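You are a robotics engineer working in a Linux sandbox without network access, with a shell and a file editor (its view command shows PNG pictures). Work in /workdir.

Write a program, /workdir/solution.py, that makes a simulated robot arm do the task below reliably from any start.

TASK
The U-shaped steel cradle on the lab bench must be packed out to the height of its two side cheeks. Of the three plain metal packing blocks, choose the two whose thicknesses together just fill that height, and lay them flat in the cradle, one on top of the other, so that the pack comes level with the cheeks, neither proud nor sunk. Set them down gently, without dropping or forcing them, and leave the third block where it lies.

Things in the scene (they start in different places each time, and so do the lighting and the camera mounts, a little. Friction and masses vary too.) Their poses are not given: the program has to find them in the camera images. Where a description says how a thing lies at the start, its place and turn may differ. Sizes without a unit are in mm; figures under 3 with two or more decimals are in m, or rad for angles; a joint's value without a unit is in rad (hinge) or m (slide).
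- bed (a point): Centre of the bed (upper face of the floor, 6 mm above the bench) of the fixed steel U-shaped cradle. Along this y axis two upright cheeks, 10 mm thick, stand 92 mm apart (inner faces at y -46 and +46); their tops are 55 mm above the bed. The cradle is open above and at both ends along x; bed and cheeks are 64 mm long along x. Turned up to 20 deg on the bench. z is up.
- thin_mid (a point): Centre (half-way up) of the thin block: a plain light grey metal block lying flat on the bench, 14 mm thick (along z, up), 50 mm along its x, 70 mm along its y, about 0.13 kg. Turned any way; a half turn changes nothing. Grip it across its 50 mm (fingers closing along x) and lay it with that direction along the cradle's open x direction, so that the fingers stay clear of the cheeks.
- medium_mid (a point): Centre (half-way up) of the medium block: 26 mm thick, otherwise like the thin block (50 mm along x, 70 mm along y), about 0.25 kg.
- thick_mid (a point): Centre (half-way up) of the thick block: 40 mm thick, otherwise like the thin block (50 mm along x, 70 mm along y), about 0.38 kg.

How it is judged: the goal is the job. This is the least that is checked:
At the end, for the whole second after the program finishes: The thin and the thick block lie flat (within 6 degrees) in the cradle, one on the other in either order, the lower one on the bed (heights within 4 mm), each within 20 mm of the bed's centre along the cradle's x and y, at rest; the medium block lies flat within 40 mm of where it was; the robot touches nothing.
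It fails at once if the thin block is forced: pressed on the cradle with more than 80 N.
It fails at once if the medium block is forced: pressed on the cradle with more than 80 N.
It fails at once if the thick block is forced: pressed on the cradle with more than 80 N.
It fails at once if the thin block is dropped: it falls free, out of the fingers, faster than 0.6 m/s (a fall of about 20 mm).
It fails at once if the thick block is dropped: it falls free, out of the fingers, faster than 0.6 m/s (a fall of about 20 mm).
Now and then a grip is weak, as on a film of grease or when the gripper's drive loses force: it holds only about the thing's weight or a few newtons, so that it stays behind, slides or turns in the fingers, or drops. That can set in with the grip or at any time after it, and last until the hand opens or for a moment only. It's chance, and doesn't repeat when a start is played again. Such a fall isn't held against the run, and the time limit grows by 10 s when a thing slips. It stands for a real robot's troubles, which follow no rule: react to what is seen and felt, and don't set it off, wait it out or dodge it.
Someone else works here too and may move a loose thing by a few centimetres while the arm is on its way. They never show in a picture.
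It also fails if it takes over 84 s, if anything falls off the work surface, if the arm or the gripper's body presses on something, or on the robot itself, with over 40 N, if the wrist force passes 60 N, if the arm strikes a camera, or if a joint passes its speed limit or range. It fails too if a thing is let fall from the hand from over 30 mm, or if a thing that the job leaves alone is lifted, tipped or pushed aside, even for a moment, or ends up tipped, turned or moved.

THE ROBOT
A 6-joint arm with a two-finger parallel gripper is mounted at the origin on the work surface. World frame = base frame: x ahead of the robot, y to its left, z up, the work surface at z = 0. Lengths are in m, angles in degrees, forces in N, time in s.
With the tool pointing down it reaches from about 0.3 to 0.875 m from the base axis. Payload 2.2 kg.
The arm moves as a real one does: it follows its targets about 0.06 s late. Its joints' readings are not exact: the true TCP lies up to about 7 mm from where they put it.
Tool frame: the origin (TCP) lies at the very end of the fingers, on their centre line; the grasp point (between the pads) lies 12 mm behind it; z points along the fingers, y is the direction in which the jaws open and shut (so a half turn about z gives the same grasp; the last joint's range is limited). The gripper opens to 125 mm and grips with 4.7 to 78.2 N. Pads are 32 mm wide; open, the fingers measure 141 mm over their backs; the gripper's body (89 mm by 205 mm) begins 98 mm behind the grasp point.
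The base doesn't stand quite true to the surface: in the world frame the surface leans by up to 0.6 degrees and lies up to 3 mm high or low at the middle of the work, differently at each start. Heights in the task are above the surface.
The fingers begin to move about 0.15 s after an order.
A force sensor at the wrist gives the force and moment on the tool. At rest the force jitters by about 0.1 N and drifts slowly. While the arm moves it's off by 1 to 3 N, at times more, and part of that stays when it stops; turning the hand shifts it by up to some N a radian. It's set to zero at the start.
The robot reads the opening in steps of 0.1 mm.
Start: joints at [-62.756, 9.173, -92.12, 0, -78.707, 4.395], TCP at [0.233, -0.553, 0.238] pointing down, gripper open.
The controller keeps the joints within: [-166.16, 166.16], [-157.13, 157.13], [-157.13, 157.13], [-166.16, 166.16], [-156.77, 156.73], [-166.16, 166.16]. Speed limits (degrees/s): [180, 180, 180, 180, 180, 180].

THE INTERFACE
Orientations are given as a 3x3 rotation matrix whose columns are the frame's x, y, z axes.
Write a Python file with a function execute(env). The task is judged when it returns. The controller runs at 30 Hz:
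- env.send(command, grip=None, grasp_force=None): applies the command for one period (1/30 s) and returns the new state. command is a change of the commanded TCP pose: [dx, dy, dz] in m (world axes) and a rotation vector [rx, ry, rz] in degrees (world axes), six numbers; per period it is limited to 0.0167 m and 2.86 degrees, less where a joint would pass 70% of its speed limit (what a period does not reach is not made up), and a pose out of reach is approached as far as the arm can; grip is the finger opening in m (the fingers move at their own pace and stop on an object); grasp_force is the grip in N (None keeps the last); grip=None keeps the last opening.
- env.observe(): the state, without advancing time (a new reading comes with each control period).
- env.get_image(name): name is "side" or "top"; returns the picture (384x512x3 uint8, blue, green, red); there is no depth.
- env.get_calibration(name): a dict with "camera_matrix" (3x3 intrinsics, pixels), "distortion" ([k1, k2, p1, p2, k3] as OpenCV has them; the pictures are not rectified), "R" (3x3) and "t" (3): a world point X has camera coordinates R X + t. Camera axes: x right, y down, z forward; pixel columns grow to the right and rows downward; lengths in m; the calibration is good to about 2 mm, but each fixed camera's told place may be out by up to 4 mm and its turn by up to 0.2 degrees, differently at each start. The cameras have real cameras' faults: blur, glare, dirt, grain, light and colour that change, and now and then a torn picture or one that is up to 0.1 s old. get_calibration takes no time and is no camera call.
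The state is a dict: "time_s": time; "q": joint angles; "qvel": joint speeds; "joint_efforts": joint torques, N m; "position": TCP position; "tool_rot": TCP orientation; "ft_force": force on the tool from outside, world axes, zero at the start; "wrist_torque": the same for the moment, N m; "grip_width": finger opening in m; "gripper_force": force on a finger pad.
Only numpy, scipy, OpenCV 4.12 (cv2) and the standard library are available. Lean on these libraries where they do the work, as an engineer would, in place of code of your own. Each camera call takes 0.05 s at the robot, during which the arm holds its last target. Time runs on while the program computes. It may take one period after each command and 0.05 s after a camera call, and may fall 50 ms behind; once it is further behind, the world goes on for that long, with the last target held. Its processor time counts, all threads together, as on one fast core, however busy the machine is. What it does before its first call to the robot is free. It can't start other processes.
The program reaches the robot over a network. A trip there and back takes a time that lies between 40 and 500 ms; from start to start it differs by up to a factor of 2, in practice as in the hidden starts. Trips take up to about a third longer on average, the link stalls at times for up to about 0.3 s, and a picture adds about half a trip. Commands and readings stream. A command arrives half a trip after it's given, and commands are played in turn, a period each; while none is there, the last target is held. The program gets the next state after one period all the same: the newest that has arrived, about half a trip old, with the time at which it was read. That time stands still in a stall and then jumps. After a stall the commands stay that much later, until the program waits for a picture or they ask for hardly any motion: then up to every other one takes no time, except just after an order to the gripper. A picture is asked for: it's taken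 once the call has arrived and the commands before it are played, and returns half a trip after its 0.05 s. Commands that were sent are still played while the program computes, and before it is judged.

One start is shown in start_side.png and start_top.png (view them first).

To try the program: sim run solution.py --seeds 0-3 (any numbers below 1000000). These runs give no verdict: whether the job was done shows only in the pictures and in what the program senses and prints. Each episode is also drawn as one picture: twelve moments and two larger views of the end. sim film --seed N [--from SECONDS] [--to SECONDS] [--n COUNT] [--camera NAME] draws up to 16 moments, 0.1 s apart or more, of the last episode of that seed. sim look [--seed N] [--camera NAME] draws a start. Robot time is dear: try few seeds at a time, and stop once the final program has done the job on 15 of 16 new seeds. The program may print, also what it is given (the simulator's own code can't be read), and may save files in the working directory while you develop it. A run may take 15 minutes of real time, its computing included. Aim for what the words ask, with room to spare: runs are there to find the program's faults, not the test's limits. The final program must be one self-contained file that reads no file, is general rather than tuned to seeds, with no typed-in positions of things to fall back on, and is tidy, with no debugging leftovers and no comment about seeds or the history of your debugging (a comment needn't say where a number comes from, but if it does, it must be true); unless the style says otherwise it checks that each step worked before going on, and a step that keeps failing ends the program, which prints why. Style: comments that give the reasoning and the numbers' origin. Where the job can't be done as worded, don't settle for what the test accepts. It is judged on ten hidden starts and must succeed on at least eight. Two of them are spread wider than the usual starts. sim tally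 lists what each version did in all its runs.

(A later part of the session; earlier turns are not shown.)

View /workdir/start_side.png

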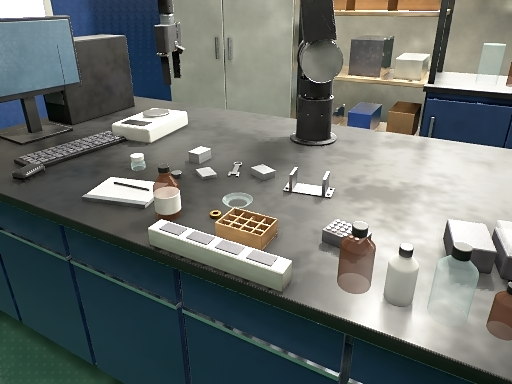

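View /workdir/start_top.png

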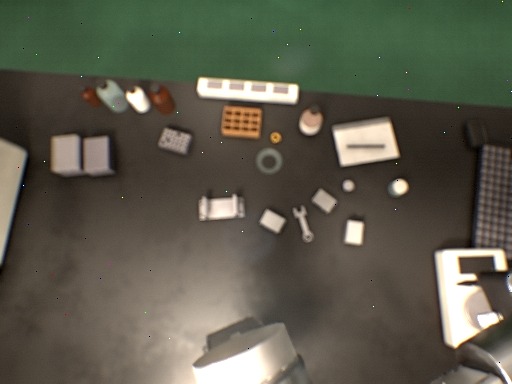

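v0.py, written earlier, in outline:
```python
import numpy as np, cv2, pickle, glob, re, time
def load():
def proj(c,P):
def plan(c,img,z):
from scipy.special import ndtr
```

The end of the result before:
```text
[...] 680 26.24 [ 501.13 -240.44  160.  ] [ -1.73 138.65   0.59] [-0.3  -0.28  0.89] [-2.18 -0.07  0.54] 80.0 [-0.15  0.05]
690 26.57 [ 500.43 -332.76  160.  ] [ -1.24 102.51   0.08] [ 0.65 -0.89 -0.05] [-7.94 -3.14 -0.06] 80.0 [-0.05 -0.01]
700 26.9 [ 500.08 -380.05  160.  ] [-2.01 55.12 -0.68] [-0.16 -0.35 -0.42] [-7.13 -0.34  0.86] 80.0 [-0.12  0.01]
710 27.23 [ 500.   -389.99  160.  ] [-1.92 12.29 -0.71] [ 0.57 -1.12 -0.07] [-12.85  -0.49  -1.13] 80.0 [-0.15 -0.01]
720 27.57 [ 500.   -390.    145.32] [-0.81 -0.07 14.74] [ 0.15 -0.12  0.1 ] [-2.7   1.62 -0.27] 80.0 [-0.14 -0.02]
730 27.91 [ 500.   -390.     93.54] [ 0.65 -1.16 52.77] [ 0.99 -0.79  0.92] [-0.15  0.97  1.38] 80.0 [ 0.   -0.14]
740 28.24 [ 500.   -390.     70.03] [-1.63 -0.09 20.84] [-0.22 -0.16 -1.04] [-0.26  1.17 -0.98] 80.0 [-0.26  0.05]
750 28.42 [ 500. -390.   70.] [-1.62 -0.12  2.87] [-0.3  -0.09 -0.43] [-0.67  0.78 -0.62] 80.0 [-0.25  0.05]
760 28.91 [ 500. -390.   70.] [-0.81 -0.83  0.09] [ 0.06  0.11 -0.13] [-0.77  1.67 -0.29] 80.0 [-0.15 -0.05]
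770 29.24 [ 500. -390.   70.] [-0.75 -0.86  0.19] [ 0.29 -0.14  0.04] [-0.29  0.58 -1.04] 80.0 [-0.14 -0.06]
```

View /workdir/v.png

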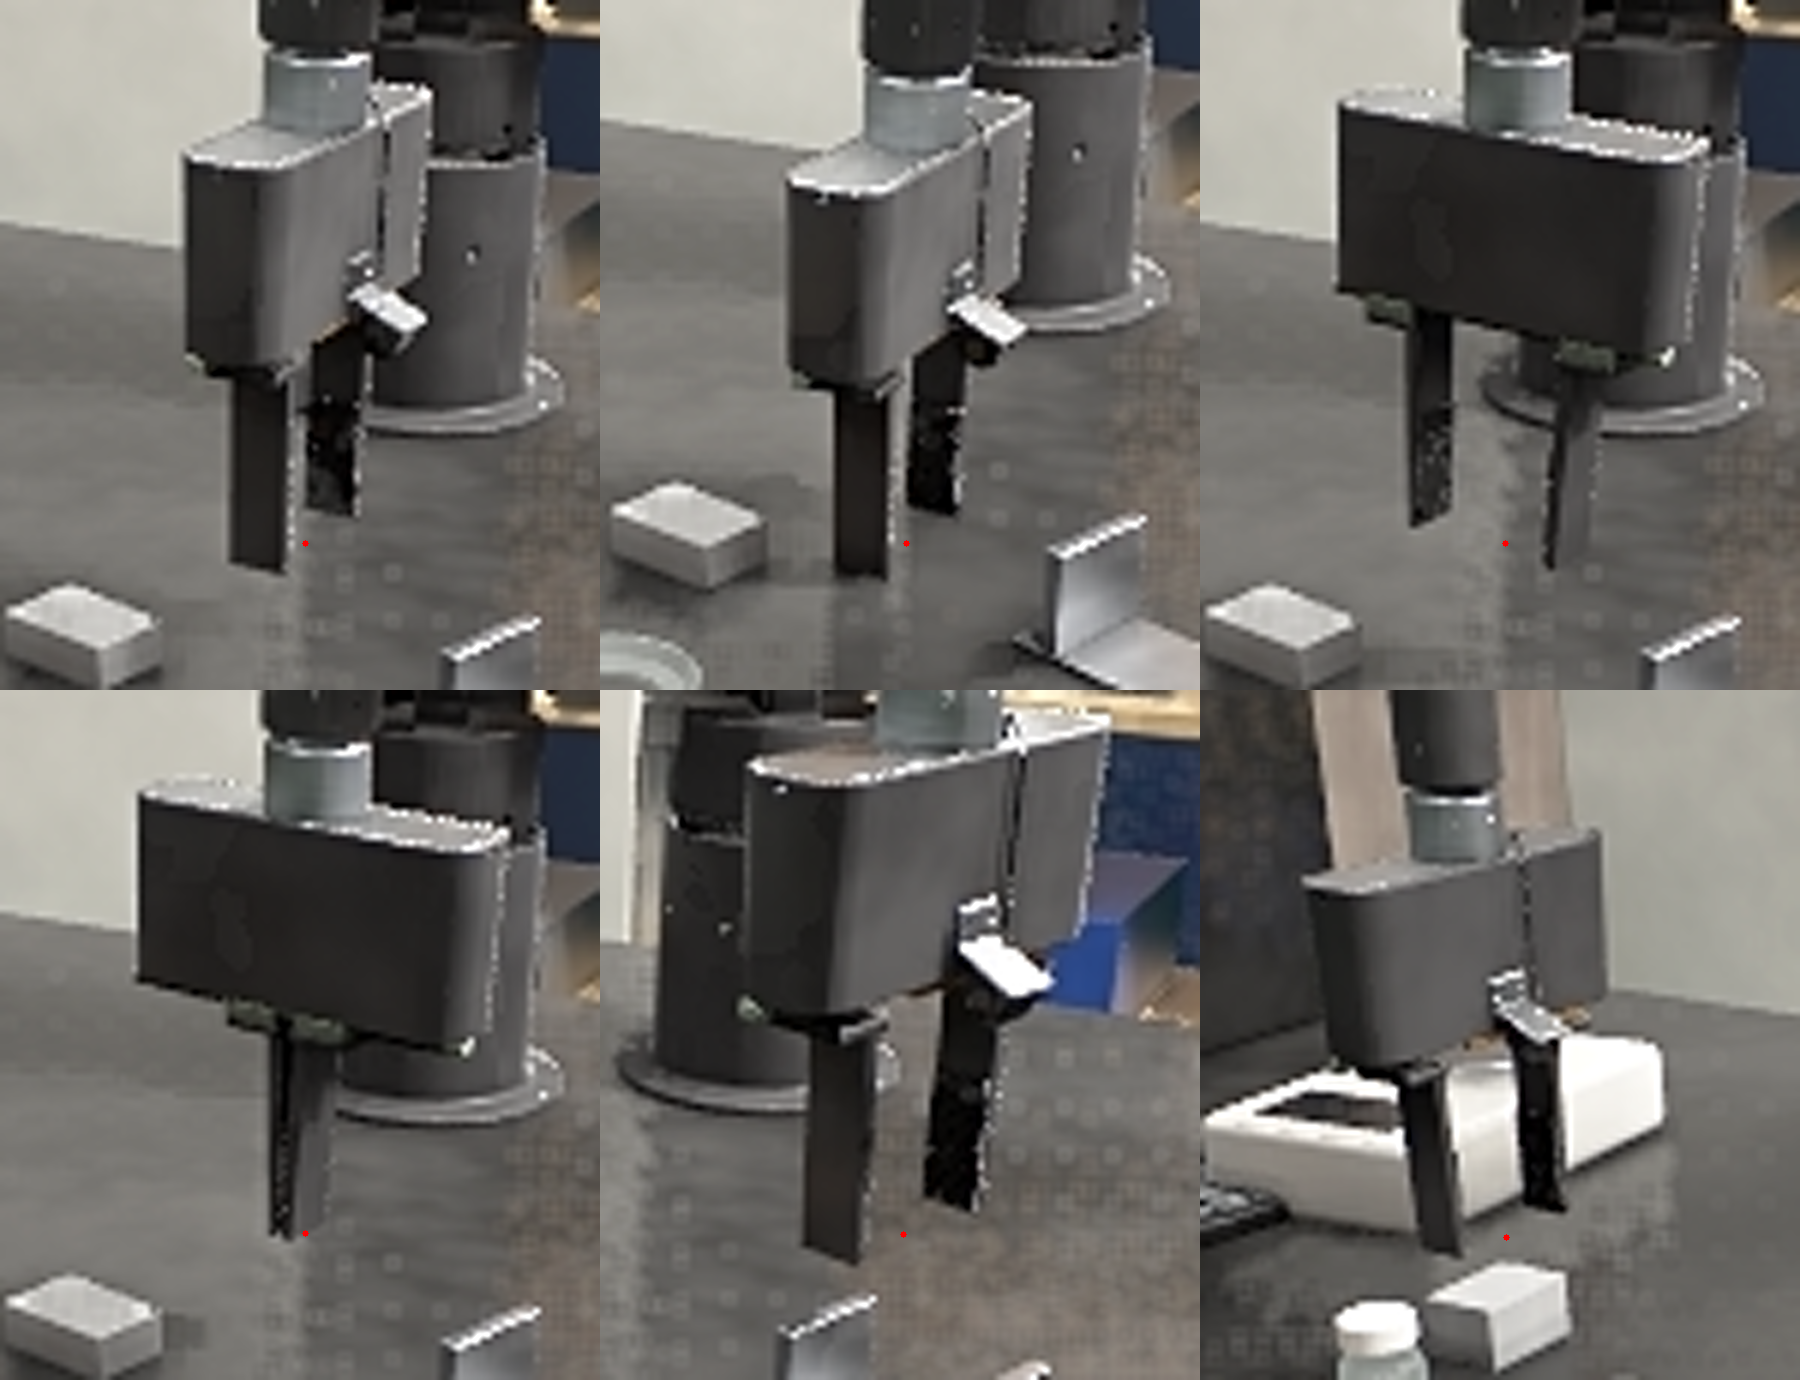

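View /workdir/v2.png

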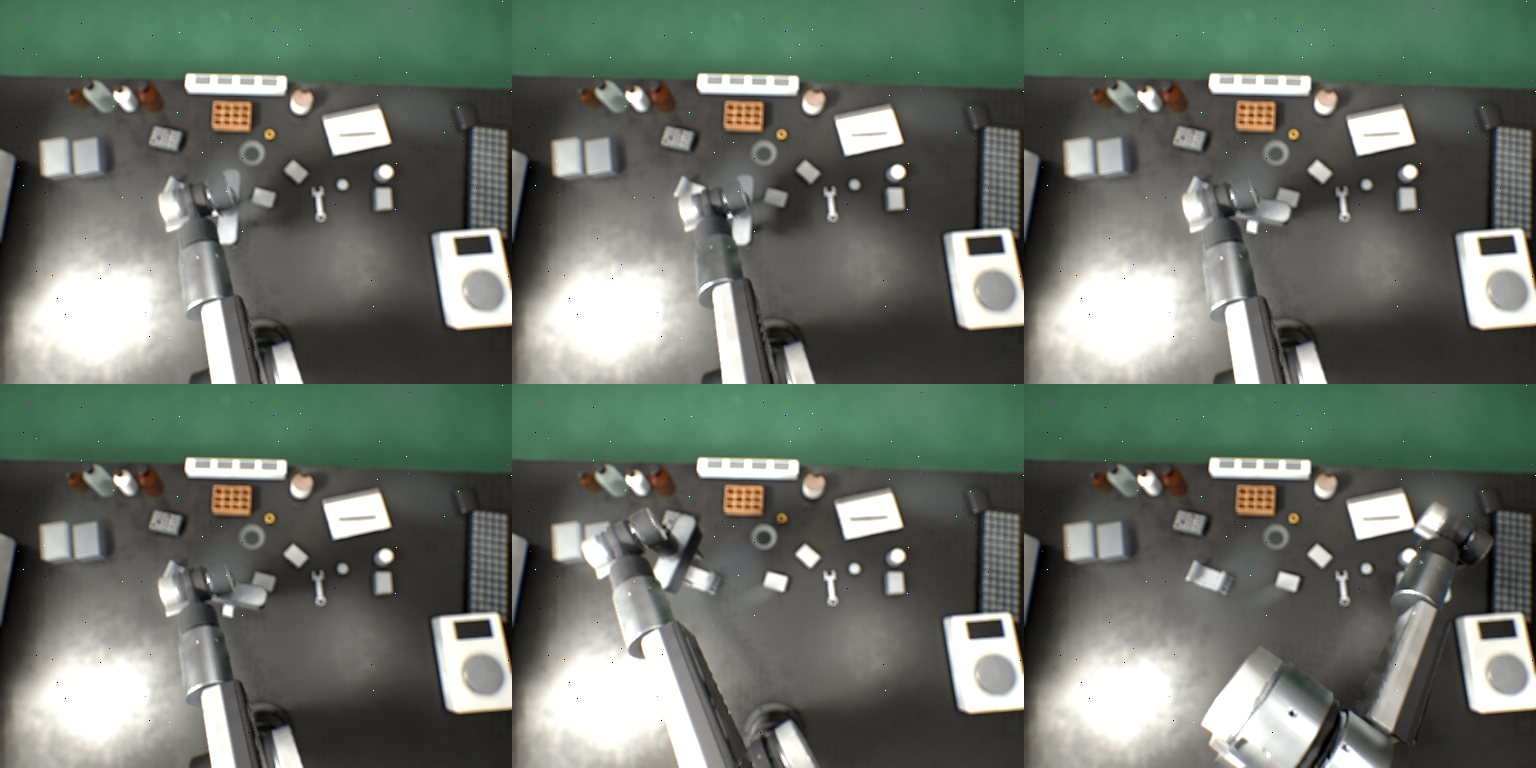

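```bash
cd /workdir; cat > vis.py <<'E'
import itertools
from dataclasses import dataclass

import cv2
import numpy as np
from scipy.optimize import least_squares
from scipy.spatial.transform import Rotation

cv2.setNumThreads(1)

BLOCK_X, BLOCK_Y = 0.050, 0.070
THICKNESS = {"thin": 0.014, "medium": 0.026, "thick": 0.040}
BED_Z, CHEEK_HEIGHT = 0.006, 0.055
CRADLE_X, CHEEK_IN, CHEEK_OUT = 0.064, 0.046, 0.056
FLANGE_OUT = 0.075

CORNERS = np.array(list(itertools.product((0, 1), repeat=3)))
FACES = np.array([[0, 1, 3, 2], [4, 6, 7, 5], [0, 4, 5, 1], [2, 3, 7, 6], [0, 2, 6, 4], [1, 5, 7, 3]])
EDGES = [(a, b) for a, b in itertools.combinations(range(8), 2) if a ^ b in (1, 2, 4)]


def box(low, high):
    return np.where(CORNERS, high, low).astype(float)


def block_shape(thickness):
    return np.array([box((-BLOCK_X / 2, -BLOCK_Y / 2, 0), (BLOCK_X / 2, BLOCK_Y / 2, thickness))])


def cradle_shape():
    x, top = CRADLE_X / 2, BED_Z + CHEEK_HEIGHT
    return np.array([box((-x, -FLANGE_OUT, 0), (x, FLANGE_OUT, BED_Z)),
                     box((-x, -CHEEK_OUT, BED_Z), (x, -CHEEK_IN, top)),
                     box((-x, CHEEK_IN, BED_Z), (x, CHEEK_OUT, top))])


def turn(yaw):
    return Rotation.from_euler("z", yaw).as_matrix()


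def put(shape, position, yaw):
    return shape @ turn(yaw).T + position


def face_planes(solid):
    quads = solid[FACES]
    normals = np.cross(quads[:, 2] - quads[:, 0], quads[:, 3] - quads[:, 1])
    normals /= np.linalg.norm(normals, axis=1, keepdims=True)
    return normals, np.sum(normals * quads.mean(1), axis=1)


class Camera:
    def __init__(self, cal):
        self.K, self.dist = np.array(cal["camera_matrix"]), np.array(cal["distortion"])
        self.R, self.t = np.array(cal["R"]), np.array(cal["t"])
        self.centre = -self.R.T @ self.t

    def project(self, points):
        points = np.asarray(points, float)
        flat = cv2.projectPoints(points.reshape(-1, 3), cv2.Rodrigues(self.R)[0], self.t, self.K, self.dist)[0]
        return flat.reshape(points.shape[:-1] + (2,))

    def jacobian(self, point):
        return (self.project(point + 1e-3 * np.eye(3)) - self.project(point)).T / 1e-3


class Plan:
    STEP = 0.004
    XS, YS = np.arange(0.24, 0.86, STEP), np.arange(-0.56, 0.56, STEP)

    def __init__(self, camera):
        self.grid = np.stack(np.meshgrid(self.XS, self.YS, [0.025], indexing="ij"), -1)[:, :, 0]
        self.pixels = camera.project(self.grid).astype(np.float32)

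    def rectangles(self, image, size, yaws, count):
        plan = cv2.remap(image, self.pixels, None, cv2.INTER_LINEAR, borderMode=cv2.BORDER_REPLICATE)
        rim = 0.014
        r = int(np.hypot(size[0] / 2 + rim, size[1] / 2 + rim) / self.STEP)
        plan = cv2.copyMakeBorder(plan - plan.mean(), r, r, r, r, cv2.BORDER_REPLICATE)
        x, y = np.mgrid[-r:r + 1, -r:r + 1] * self.STEP
        scores = []
        for yaw in yaws:
            c, s = np.cos(yaw), np.sin(yaw)
            outside = np.maximum(abs(c * x + s * y) - size[0] / 2, abs(c * y - s * x) - size[1] / 2)
            mask = (outside < rim).astype(np.float32)
            mask /= mask.sum()
            template = np.tanh(-outside / 0.005).astype(np.float32)
            template -= np.sum(template * mask)
            mean, square, product = (cv2.matchTemplate(a, b, cv2.TM_CCORR) for a, b in
                                     ((plan, mask), (plan * plan, mask), (plan, template * mask)))
            scores.append(product / np.sqrt((np.maximum(square - mean * mean, 0) + 4) * np.sum(template ** 2 * mask)))
        best, which = np.max(scores, axis=0), np.argmax(scores, axis=0)
        found = []
        for _ in range(count):
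            i, j = np.unravel_index(best.argmax(), best.shape)
            found.append((np.array([self.XS[i], self.YS[j], 0.0]), yaws[which[i, j]], float(best[i, j])))
            cv2.circle(best, (int(j), int(i)), int(0.04 / self.STEP), -1, -1)
        return found


def fit_from_above(camera, image, shape, position, yaw):
    """Returns position, yaw, share unexplained"""
    solids = put(shape, position, yaw)
    outline = camera.project(solids).reshape(-1, 2)
    mask = np.zeros(image.shape, np.uint8)
    cv2.fillConvexPoly(mask, cv2.convexHull(np.round(outline).astype(np.int32)), 1)
    v, u = np.nonzero(cv2.dilate(mask, np.ones((9, 9), np.uint8)))
    pixels, grey = np.stack([u, v]).astype(float), image[v, u].astype(float)
    ramp = np.stack([np.ones(len(u)), (u - u.mean()) / 20, (v - v.mean()) / 20], 1)
    order = sorted(range(len(solids)), key=lambda k: (round(solids[k][:, 2].max(), 4), -np.linalg.norm(solids[k].mean(0) - camera.centre)))
    faces = []
    for k in order:
        normals, offsets = face_planes(solids[k])
        facing = (normals @ camera.centre - offsets) > 0.05
        faces += [(k, f) for f in np.flatnonzero(facing)]
    ks, fs = np.array(faces).T

    def residual(p):
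        corners = camera.project(put(shape, position + [p[0] * 1e-3, p[1] * 1e-3, 0], yaw + np.radians(p[2])))
        quads = corners[ks[:, None], FACES[fs]]
        along = np.roll(quads, -1, axis=1) - quads
        inward = along[..., ::-1] * [1, -1] / np.linalg.norm(along, axis=-1, keepdims=True)
        depth = inward @ pixels - np.sum(inward * quads, -1)[..., None]
        depth[fs == 5] += p[4]
        soft = np.tanh(depth / p[3])
        cover = (soft[:, 0] + soft[:, 2]) * (soft[:, 1] + soft[:, 3]) / 4
        for k in order[1:]:
            cover[:np.argmax(ks == k)] *= 1 - np.clip(cover[ks == k].sum(0), 0, 1)
        basis = np.hstack([ramp, cover.T])
        shades = np.linalg.solve(basis.T @ basis + 0.05 * np.eye(basis.shape[1]), basis.T @ grey)
        return basis @ shades - grey

    fit = least_squares(residual, [0, 0, 0, 1.8, 0.3], bounds=([-20, -20, -20, 0.8, -0.3], [20, 20, 20, 3.5, 1.6]),
                        x_scale=[3, 3, 5, 1, 1], ftol=1e-3, max_nfev=12)
    plain = grey - ramp @ np.linalg.lstsq(ramp, grey, rcond=None)[0]
    return (position + [fit.x[0] * 1e-3, fit.x[1] * 1e-3, 0], yaw + np.radians(fit.x[2]),
            float(np.sqrt(np.sum(fit.fun ** 2) / (np.sum(plain ** 2) + 1e-6))))


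def hidden(points, eye, solids):
    result = np.zeros(len(points), bool)
    for solid in solids:
        normals, offsets = face_planes(solid)
        rate = (eye - points) @ normals.T
        crossing = (offsets - 2e-4 - points @ normals.T) / np.where(abs(rate) < 1e-9, 1e-9, rate)
        enter = np.where(rate < 0, crossing, 0).max(1)
        leave = np.where(rate >= 0, crossing, 1).min(1)
        result |= enter < leave
    return result


class Edges:
    """Side picture prepared for edge matching."""
    REACH, FINE = 6, 0.5
    SHIFTS = np.stack(np.meshgrid(*[np.arange(-REACH, REACH + FINE, FINE)] * 2), -1).astype(np.float32)

    def __init__(self, camera, image):
        self.camera = camera
        smooth = cv2.GaussianBlur(image, (0, 0), 0.7)
        grad = np.dstack([cv2.Scharr(smooth, cv2.CV_32F, 1, 0), cv2.Scharr(smooth, cv2.CV_32F, 0, 1)]) / 32
        size = np.linalg.norm(grad, axis=2)
        floor = 1.0 + 1.5 * np.median(size)
        local = cv2.GaussianBlur(size, (0, 0), 1.5)
        self.field = (grad / (0.5 * size + 0.5 * local + floor)[..., None]).astype(np.float32)

    def outline(self, solids, others=()):
        points, tangents, ids = [], [], []
        for solid in solids:
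            ends = self.camera.project(solid)
            for a, b in EDGES:
                length = np.linalg.norm(ends[b] - ends[a])
                n = int(round(length))
                if n >= 3:
                    points.append(solid[a] + np.outer((np.arange(n) + 0.5) / n, solid[b] - solid[a]))
                    tangents.append(np.tile((ends[b] - ends[a]) / length, (n, 1)))
                    ids.append(np.full(n, len(ids)))
        points, tangents, ids = map(np.concatenate, (points, tangents, ids))
        seen = ~hidden(points, self.camera.centre, list(solids) + list(others))
        return self.camera.project(points[seen]), tangents[seen][:, ::-1] * [1, -1], ids[seen]

    def scores(self, solids, others=(), centre=(0, 0)):
        pixels, normals, ids = self.outline(solids, others)
        where = (self.SHIFTS.reshape(-1, 1, 2) + (pixels + centre)).astype(np.float32)
        across = np.einsum("spk,pk->sp", cv2.remap(self.field, where, None, cv2.INTER_LINEAR), normals.astype(np.float32))
        per_edge = across @ (ids[:, None] == np.unique(ids)).astype(np.float32)
        return abs(per_edge).sum(1).reshape(self.SHIFTS.shape[:2]), len(ids)

    def peak(self, scores):
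        i, j = np.unravel_index(scores.argmax(), scores.shape)
        return self.SHIFTS[i, j].astype(float), float(scores[i, j])
E
cat > t1.py <<'E'
from v0 import load
from vis import *
import time
np.set_printoptions(precision=3,suppress=True,linewidth=200)
def grey(ims,top):
    return np.mean([cv2.cvtColor(cv2.medianBlur(i,3) if top else i,cv2.COLOR_BGR2GRAY) for i in ims],0).astype('f4')
out=[];out2=[]
for k,d in enumerate(load()):
    top=Camera(d['cal']['top']); side=Camera(d['cal']['side']); pl=Plan(top); t0=time.time()
    T=grey(d['img']['top'][:2],1); S=grey(d['img']['side'][:2],0); E=Edges(side,S)
    vs=cv2.resize(d['img']['side'][0],None,fx=4,fy=4,interpolation=cv2.INTER_CUBIC)
    def draw(sol,sh,col):
        for p in E.outline(sol)[0]+sh: cv2.circle(vs,tuple(int(x) for x in (p+.5)*4),1,col,-1)
    print(k)
    for i,(p,y,s) in enumerate(pl.rectangles(T,(.064,.14),np.radians(np.arange(-30,31,10)),3)):
        p2,y2,r=fit_from_above(top,T,cradle_shape(),p,y); sol=put(cradle_shape(),p2,y2); sc,n=E.scores(sol); sh,v=E.peak(sc)
        print('  C',p2[:2],round(np.degrees(y2),1),round(s,2),round(r,2),sh,round(v/n,2))
        if i==0: draw(sol,sh,(0,0,255))
    for p,y,s in pl.rectangles(T,(.052,.072),np.radians(np.arange(0,180,15)),5):
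        o=[];b=None
        for nm,h in THICKNESS.items():
            p2,y2,r=fit_from_above(top,T,block_shape(h),p,y); sol=put(block_shape(h),p2,y2); sc,n=E.scores(sol); sh,v=E.peak(sc)
            o.append(f'{nm} r{r:.2f} {sh} {v/n:.2f} {v:.0f}')
            if b is None or v/n>b[0]: b=(v/n,sol,sh)
        print('  B',p2[:2],round(np.degrees(y2)),round(s,2),' | '.join(o))
        if r<.35: draw(b[1],b[2],(0,255,0))
    print('  t',time.time()-t0)
    out.append(vs[440:920,560:1480])
cv2.imwrite('v.png',np.vstack([np.hstack(out[i:i+2]) for i in range(0,8,2)]))
E
python3 t1.py
```

View /workdir/v.png

```text
0
  C [0.504 0.277] -18.6 0.79 0.31 [ 0.5 -0.5] 0.7
  C [0.715 0.382] -15.3 0.73 0.31 [-6.  1.] 0.31
  C [0.774 0.132] -5.8 0.68 0.67 [-1.  6.] 0.41
  B [ 0.587 -0.099] 139 0.99 thin r0.08 [ 0.  -0.5] 0.99 88 | medium r0.08 [-1.   3.5] 0.78 78 | thick r0.09 [-3.5 -2. ] 0.52 58
  B [0.496 0.008] 165 0.96 thin r0.18 [ 0.5 -4. ] 0.81 81 | medium r0.17 [ 0. -1.] 0.92 101 | thick r0.16 [-0.5  3.5] 0.77 94
  B [ 0.502 -0.399] 91 0.96 thin r0.15 [ 1.5 -6. ] 0.70 61 | medium r0.12 [ 0. -3.] 0.79 76 | thick r0.09 [-1.  1.] 0.84 88
  B [0.496 0.264] 165 0.88 thin r0.30 [-2.5  1.5] 0.55 63 | medium r0.30 [5.  1.5] 0.46 57 | thick r0.31 [5. 1.] 0.55 75
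  B [ 0.593 -0.406] 39 0.85 thin r0.39 [ 0. -1.] 0.50 44 | medium r0.41 [-2. -2.] 0.55 54 | thick r0.43 [-4. -2.] 0.52 58
  t 0.3422243595123291
1
  C [0.597 0.261] 18.2 0.82 0.36 [-2.   0.5] 0.77
  C [0.708 0.385] -15.1 0.72 0.33 [3. 0.] 0.33
  C [0.764 0.143] 1.7 0.67 0.75 [-6.  6.] 0.36
  B [ 0.454 -0.226] 17 0.99 thin r0.11 [-1. -3.] 0.83 74 | medium r0.11 [-2.5  0.5] 0.76 75 | thick r0.12 [-3.   3.5] 0.75 82
  B [ 0.525 -0.026] 91 0.96 thin r0.13 [-2.5  0.5] 0.88 82 | medium r0.12 [-2.5  3.5] 0.79 81 | thick r0.13 [-0.5 -2. ] 0.48 55
  B [ 0.583 -0.41 ] 33 0.89 thin r0.30 [-1.5 -4. ] 0.43 39 | medium r0.31 [-4.  -5.5] 0.50 50 | thick r0.32 [-5. -2.] 0.53 59
  B [ 0.677 -0.104] 72 0.89 thin r0.26 [ 0. -1.] 0.52 57 | medium r0.21 [-2.5 -4. ] 0.77 93 | thick r0.15 [-2.5  0.5] 0.87 115
  B [0.687 0.353] 78 0.79 thin r0.32 [-5.5 -6. ] 0.47 61 | medium r0.35 [-5. -2.] 0.50 70 | thick r0.38 [-6.  4.] 0.44 70
  t 0.3100273609161377
2
  C [0.573 0.181] -24.4 0.76 0.43 [-5.5  0. ] 0.52
  C [0.714 0.384] -16.5 0.73 0.37 [5.  0.5] 0.26
  C [ 0.778 -0.27 ] 23.9 0.7 0.49 [-2. -2.] 0.47
  B [ 0.458 -0.234] 155 0.98 thin r0.09 [ 1.5 -1. ] 0.78 66 | medium r0.10 [0.5 1.5] 0.82 76 | thick r0.10 [-1.   5.5] 0.70 72
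  B [ 0.55 -0.23] 153 0.98 thin r0.10 [1.  1.5] 0.77 67 | medium r0.10 [0. 5.] 0.62 59 | thick r0.10 [2.  0.5] 0.41 45
  B [ 0.516 -0.046] 151 0.98 thin r0.09 [ 2. -6.] 0.77 71 | medium r0.09 [ 1.5 -2.5] 0.86 88 | thick r0.09 [1.  1.5] 0.91 104
  B [0.558 0.146] 69 0.85 thin r0.36 [0. 4.] 0.53 57 | medium r0.35 [ 0.  -0.5] 0.48 57 | thick r0.35 [-0.5  0.5] 0.44 58
  B [ 0.575 -0.43 ] 36 0.85 thin r0.32 [-0.5 -6. ] 0.47 43 | medium r0.34 [-2.  0.] 0.42 42 | thick r0.37 [-3.  1.] 0.46 51
  t 0.3022501468658447
3
  C [0.447 0.174] 3.8 0.84 0.33 [2.  1.5] 0.64
  C [ 0.697 -0.295] 6.1 0.62 0.53 [-2. -4.] 0.4
  C [ 0.498 -0.077] -28.0 0.62 0.6 [-4.  -4.5] 0.35
  B [ 0.536 -0.354] 100 0.97 thin r0.09 [0.5 0.5] 0.54 47 | medium r0.10 [-1.   3.5] 0.43 41 | thick r0.10 [3.5 0. ] 0.47 51
  B [ 0.64  -0.146] 20 0.97 thin r0.13 [ 2.5 -3. ] 0.81 83 | medium r0.12 [1. 1.] 0.94 107 | thick r0.12 [0.  5.5] 0.72 90
  B [ 0.482 -0.106] 160 0.97 thin r0.11 [ 1.5 -6. ] 0.71 65 | medium r0.11 [ 1.5 -2.5] 0.82 83 | thick r0.10 [0.5 1. ] 0.94 106
  B [ 0.609 -0.46 ] 26 0.86 thin r0.35 [ 5.  -0.5] 0.45 43 | medium r0.37 [ 1.  -4.5] 0.43 44 | thick r0.39 [ 0.5 -2. ] 0.41 46
  B [ 0.79  -0.127] -15 0.85 thin r0.38 [6.  3.5] 0.41 47 | medium r0.34 [1.5 1. ] 0.46 58 | thick r0.31 [4.5 4.5] 0.44 60
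  t 0.3082561492919922
4
  C [0.532 0.174] -17.1 0.9 0.22 [-0.5  0. ] 0.75
  C [0.708 0.381] -19.0 0.74 0.35 [-6.  6.] 0.23
  C [ 0.693 -0.292] 6.5 0.63 0.55 [-4. -4.] 0.37
  B [ 0.524 -0.128] 136 0.97 thin r0.11 [-1.  -0.5] 0.80 68 | medium r0.11 [-1.5  3. ] 0.65 60 | thick r0.11 [-5. -1.] 0.45 48
  B [ 0.319 -0.122] 13 0.96 thin r0.16 [-0.5 -3.5] 0.70 58 | medium r0.17 [-1.  -0.5] 0.80 74 | thick r0.17 [-1.   2.5] 0.72 74
  B [ 0.66 -0.07] 97 0.95 thin r0.14 [ 1.  -0.5] 0.45 46 | medium r0.11 [-0.5 -4.5] 0.69 79 | thick r0.09 [-1.   0.5] 0.75 95
  B [ 0.622 -0.436] 39 0.88 thin r0.35 [-1.   3.5] 0.43 40 | medium r0.36 [-3.5 -1.5] 0.44 45 | thick r0.37 [-4. -2.] 0.48 55
  B [ 0.791 -0.068] 81 0.8 thin r0.49 [ 0.5 -0.5] 0.34 41 | medium r0.44 [2.5 1.5] 0.35 46 | thick r0.42 [-1. -6.] 0.34 50
  t 0.285290002822876
5
  C [0.713 0.38 ] -14.7 0.74 0.28 [5.5 0. ] 0.34
  C [0.453 0.34 ] -7.6 0.72 0.52 [-6. -2.] 0.67
  C [0.819 0.128] -8.8 0.65 0.8 [ 4.5 -3. ] 0.29
  B [ 0.673 -0.115] 153 0.97 thin r0.10 [-1.  1.] 0.85 84 | medium r0.09 [-2.5  5. ] 0.68 76 | thick r0.10 [-4.  2.] 0.35 43
  B [ 0.387 -0.356] 165 0.97 thin r0.12 [-0.5 -4.5] 0.56 44 | medium r0.11 [-1. -2.] 0.66 57 | thick r0.10 [-1.5  1.5] 0.80 79
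  B [ 0.44  -0.021] 3 0.96 thin r0.14 [ 0.  -2.5] 0.73 68 | medium r0.14 [-1.5  1. ] 0.77 79 | thick r0.14 [-1.5  4.5] 0.68 78
  B [ 0.633 -0.371] 35 0.86 thin r0.34 [4. 3.] 0.50 48 | medium r0.45 [-5.  3.] 0.53 56 | thick r0.54 [-6.  3.] 0.45 53
  B [0.439 0.306] 85 0.77 thin r0.42 [3.5 4. ] 0.55 54 | medium r0.42 [ 3.5 -0.5] 0.50 55 | thick r0.42 [4. 3.] 0.43 52
  t 0.2887113094329834
6
  C [0.459 0.276] -4.6 0.88 0.21 [1.5 0. ] 0.79
  C [0.708 0.383] -19.4 0.72 0.36 [-5.  6.] 0.27
  C [ 0.797 -0.325] 12.1 0.69 0.53 [6.  4.5] 0.4
  B [ 0.533 -0.23 ] 79 0.97 thin r0.12 [1. 0.] 0.76 71 | medium r0.11 [0. 3.] 0.75 77 | thick r0.12 [-1.5 -3. ] 0.50 57
  B [0.561 0.072] 87 0.97 thin r0.14 [3. 2.] 0.49 49 | medium r0.13 [ 1.5 -5. ] 0.78 88 | thick r0.12 [1. 0.] 0.83 104
  B [ 0.427 -0.236] 13 0.95 thin r0.17 [ 2.  -3.5] 0.81 71 | medium r0.17 [1. 0.] 0.82 79 | thick r0.17 [0.5 3. ] 0.78 82
  B [ 0.639 -0.388] 37 0.87 thin r0.33 [4.5 5. ] 0.59 56 | medium r0.36 [-0.5 -6. ] 0.49 51 | thick r0.50 [-3.5  1.5] 0.57 66
  B [0.69  0.352] 78 0.76 thin r0.39 [-6. -4.] 0.44 58 | medium r0.40 [-4.  -2.5] 0.55 78 | thick r0.42 [-4.  3.] 0.53 84
  t 0.2991640567779541
7
  C [0.54  0.271] -15.7 0.75 0.49 [-6.  -3.5] 0.49
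  C [0.819 0.261] -19.6 0.68 0.54 [ 1.5 -6. ] 0.23
  C [0.705 0.386] -17.0 0.66 0.43 [2.  0.5] 0.36
  B [ 0.471 -0.211] 62 0.97 thin r0.09 [-1.  0.] 0.96 89 | medium r0.09 [-1.5  3.5] 0.73 75 | thick r0.09 [-3.   0.5] 0.50 57
  B [ 0.419 -0.071] 52 0.96 thin r0.12 [ 0.5 -1. ] 0.74 69 | medium r0.12 [ 0.  -3.5] 0.83 84 | thick r0.12 [-0.5  0. ] 0.98 111
  B [ 0.666 -0.15 ] -6 0.96 thin r0.20 [ 0.5 -3.5] 0.71 76 | medium r0.19 [-0.5  0. ] 0.87 101 | thick r0.18 [-1.5  4.5] 0.65 84
  B [ 0.806 -0.135] 158 0.89 thin r0.37 [ 3.5 -4.5] 0.45 54 | medium r0.34 [ 4.5 -2. ] 0.46 59 | thick r0.32 [3.5 3.5] 0.33 46
  B [ 0.638 -0.4  ] 16 0.84 thin r0.37 [-5.5  5. ] 0.53 52 | medium r0.38 [0. 2.] 0.45 48 | thick r0.42 [-5.5  1.5] 0.50 60
  t 0.2903413772583008
8
  C [0.466 0.255] 10.9 0.92 0.22 [0.5 0. ] 0.74
  C [0.706 0.346] -10.3 0.76 0.34 [6. 6.] 0.32
  C [ 0.776 -0.277] 22.2 0.67 0.47 [ 1.  -3.5] 0.47
  B [ 0.658 -0.036] 46 0.98 thin r0.09 [ 0.  -0.5] 0.82 88 | medium r0.09 [-1.   3.5] 0.61 72 | thick r0.09 [-2.5 -4. ] 0.47 60
  B [ 0.407 -0.306] 144 0.97 thin r0.13 [1.5 3. ] 0.74 54 | medium r0.13 [ 0.  -0.5] 0.79 65 | thick r0.12 [-1.   2.5] 0.69 64
  B [ 0.436 -0.072] 92 0.97 thin r0.14 [2. 3.] 0.66 57 | medium r0.14 [ 0.5 -4.5] 0.69 67 | thick r0.13 [ 0.  -0.5] 0.79 85
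  B [ 0.608 -0.419] 50 0.86 thin r0.34 [ 0.  -5.5] 0.48 42 | medium r0.36 [ 5.  -3.5] 0.53 52 | thick r0.37 [-3.5 -3. ] 0.48 52
  B [0.693 0.369] 85 0.76 thin r0.51 [-1.  3.] 0.35 44 | medium r0.48 [-3.  -2.5] 0.43 59 | thick r0.46 [ 2.5 -0.5] 0.44 68
  t 0.27286529541015625
9
  C [0.622 0.15 ] 11.9 0.85 0.34 [-1.   1.5] 0.8
  C [0.715 0.383] -14.7 0.73 0.31 [3.  2.5] 0.31
  C [0.772 0.135] -3.1 0.67 0.71 [-5. -6.] 0.34
  B [ 0.538 -0.119] -6 0.92 thin r0.17 [0.  0.5] 0.86 83 | medium r0.17 [-1.5  4.5] 0.78 82 | thick r0.16 [-5.   2.5] 0.47 55
  B [ 0.578 -0.357] 43 0.89 thin r0.36 [-2. -4.] 0.51 46 | medium r0.36 [-3.5 -4.5] 0.55 54 | thick r0.38 [-4.5 -1. ] 0.55 61
  B [ 0.632 -0.145] 154 0.89 thin r0.20 [ 0.5 -2.5] 0.76 72 | medium r0.19 [0. 1.] 0.86 91 | thick r0.20 [-1.5  5.5] 0.60 71
  B [ 0.455 -0.222] 119 0.86 thin r0.24 [ 1. -6.] 0.80 63 | medium r0.23 [ 0.  -2.5] 0.89 78 | thick r0.22 [-1.   0.5] 0.91 88
  B [0.698 0.376] 77 0.77 thin r0.51 [ 1.5 -3.5] 0.33 44 | medium r0.49 [5.5 3. ] 0.40 58 | thick r0.44 [2. 4.] 0.45 74
  t 0.30339765548706055
10
  C [0.582 0.149] -14.5 0.82 0.3 [0.5 0.5] 0.74
  C [0.709 0.384] -15.6 0.72 0.31 [-6.   5.5] 0.29
  C [ 0.692 -0.291] 5.6 0.61 0.53 [-6.  0.] 0.39
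  B [ 0.434 -0.254] -3 0.99 thin r0.08 [ 0.  -2.5] 0.80 70 | medium r0.08 [-1.5  0.5] 0.84 81 | thick r0.08 [-2.5  4. ] 0.73 77
  B [ 0.538 -0.127] -2 0.98 thin r0.09 [-1.5  0.5] 0.88 83 | medium r0.09 [-2.  4.] 0.78 81 | thick r0.09 [ 2.  -1.5] 0.47 54
  B [0.574 0.004] 162 0.93 thin r0.16 [ 0. -1.] 0.57 57 | medium r0.15 [ 0. -4.] 0.80 89 | thick r0.14 [-1.   0.5] 0.89 109
  B [ 0.588 -0.427] 36 0.88 thin r0.32 [-3.  -4.5] 0.39 34 | medium r0.34 [-3.5 -4.5] 0.47 46 | thick r0.35 [ 2. -2.] 0.50 54
  B [0.571 0.141] 169 0.81 thin r0.40 [2.5 2. ] 0.57 61 | medium r0.39 [5. 4.] 0.49 59 | thick r0.39 [2. 2.] 0.55 73
  t 0.26477599143981934
11
  C [0.458 0.255] -18.6 0.92 0.21 [-2.   2.5] 0.77
  C [0.702 0.381] -18.5 0.73 0.37 [-3. -1.] 0.28
  C [0.449 0.227] -16.8 0.63 0.43 [6.  5.5] 0.74
  B [ 0.549 -0.229] 106 0.92 thin r0.19 [-2.5  1.5] 0.86 76 | medium r0.19 [-4.  5.] 0.66 63 | thick r0.19 [-5.5 -1.5] 0.40 43
  B [ 0.588 -0.449] 35 0.91 thin r0.34 [2. 1.] 0.43 39 | medium r0.34 [ 1.5 -5.5] 0.52 51 | thick r0.34 [ 0.5 -6. ] 0.55 61
  B [ 0.446 -0.001] 19 0.86 thin r0.26 [-2.5  5. ] 0.75 70 | medium r0.28 [-2.5  2. ] 0.68 68 | thick r0.28 [-2.5  6. ] 0.47 54
  B [ 0.539 -0.058] 57 0.85 thin r0.30 [-2.5  6. ] 0.55 55 | medium r0.30 [-2.5 -2.5] 0.57 63 | thick r0.31 [-3.  2.] 0.68 83
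  B [ 0.779 -0.133] -4 0.77 thin r0.46 [-4.5 -5. ] 0.50 57 | medium r0.44 [-5.  4.] 0.50 63 | thick r0.39 [-0.5  6. ] 0.43 60
  t 0.2821168899536133
12
  C [0.501 0.355] -12.4 0.79 0.28 [-2.5  0.5] 0.67
  C [0.702 0.358] -11.7 0.76 0.37 [-4.5 -3. ] 0.29
  C [ 0.696 -0.099] 32.6 0.62 0.54 [4. 3.] 0.31
  B [ 0.678 -0.073] 15 0.98 thin r0.11 [-6.  -1.5] 0.31 33 | medium r0.11 [-1.5 -6. ] 0.45 54 | thick r0.11 [-2.5 -1. ] 0.53 71
  B [0.512 0.037] 68 0.97 thin r0.08 [-2.5 -1. ] 0.89 88 | medium r0.08 [-2.5  3. ] 0.84 91 | thick r0.08 [0.5 6. ] 0.51 62
  B [ 0.407 -0.307] 4 0.89 thin r0.25 [-2.5 -3.5] 0.77 62 | medium r0.21 [-3.  0.] 0.75 68 | thick r0.18 [-3.5  2.5] 0.70 72
  B [ 0.795 -0.03 ] 170 0.8 thin r0.44 [-4.  2.] 0.41 49 | medium r0.41 [-1.  0.] 0.49 63 | thick r0.38 [2.5 2. ] 0.38 55
  B [0.699 0.363] 168 0.77 thin r0.36 [ 0. -6.] 0.36 51 | medium r0.39 [-5.5 -3.5] 0.47 72 | thick r0.41 [-6.  -1.5] 0.43 71
  t 0.31792116165161133
13
  C [0.507 0.275] -12.6 0.78 0.48 [-6.  -3.5] 0.66
  C [ 0.785 -0.323] 9.6 0.77 0.5 [6. 2.] 0.44
  C [ 0.78 -0.27] 22.3 0.74 0.5 [-5. -2.] 0.45
  B [ 0.639 -0.126] 20 0.98 thin r0.11 [ 0.5 -5. ] 0.73 75 | medium r0.11 [-0.5 -1.5] 0.76 85 | thick r0.11 [-2.   3.5] 0.69 85
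  B [ 0.493 -0.006] 122 0.98 thin r0.09 [-0.5 -2. ] 1.01 88 | medium r0.09 [-0.5  1.5] 0.82 78 | thick r0.10 [-1.5 -2.5] 0.69 73
  B [ 0.545 -0.18 ] 140 0.97 thin r0.11 [ 5. -1.] 0.56 47 | medium r0.10 [ 1.  -5.5] 0.86 79 | thick r0.10 [-0.5 -1. ] 0.76 79
  B [ 0.815 -0.061] -3 0.84 thin r0.40 [ 0.5 -5. ] 0.58 72 | medium r0.38 [-5.5  3. ] 0.49 67 | thick r0.34 [-6.  4.] 0.38 56
  B [ 0.651 -0.421] 26 0.82 thin r0.35 [0.5 4. ] 0.59 55 | medium r0.39 [-2.  0.] 0.54 57 | thick r0.44 [-5.   0.5] 0.52 60
  t 0.27188730239868164
```

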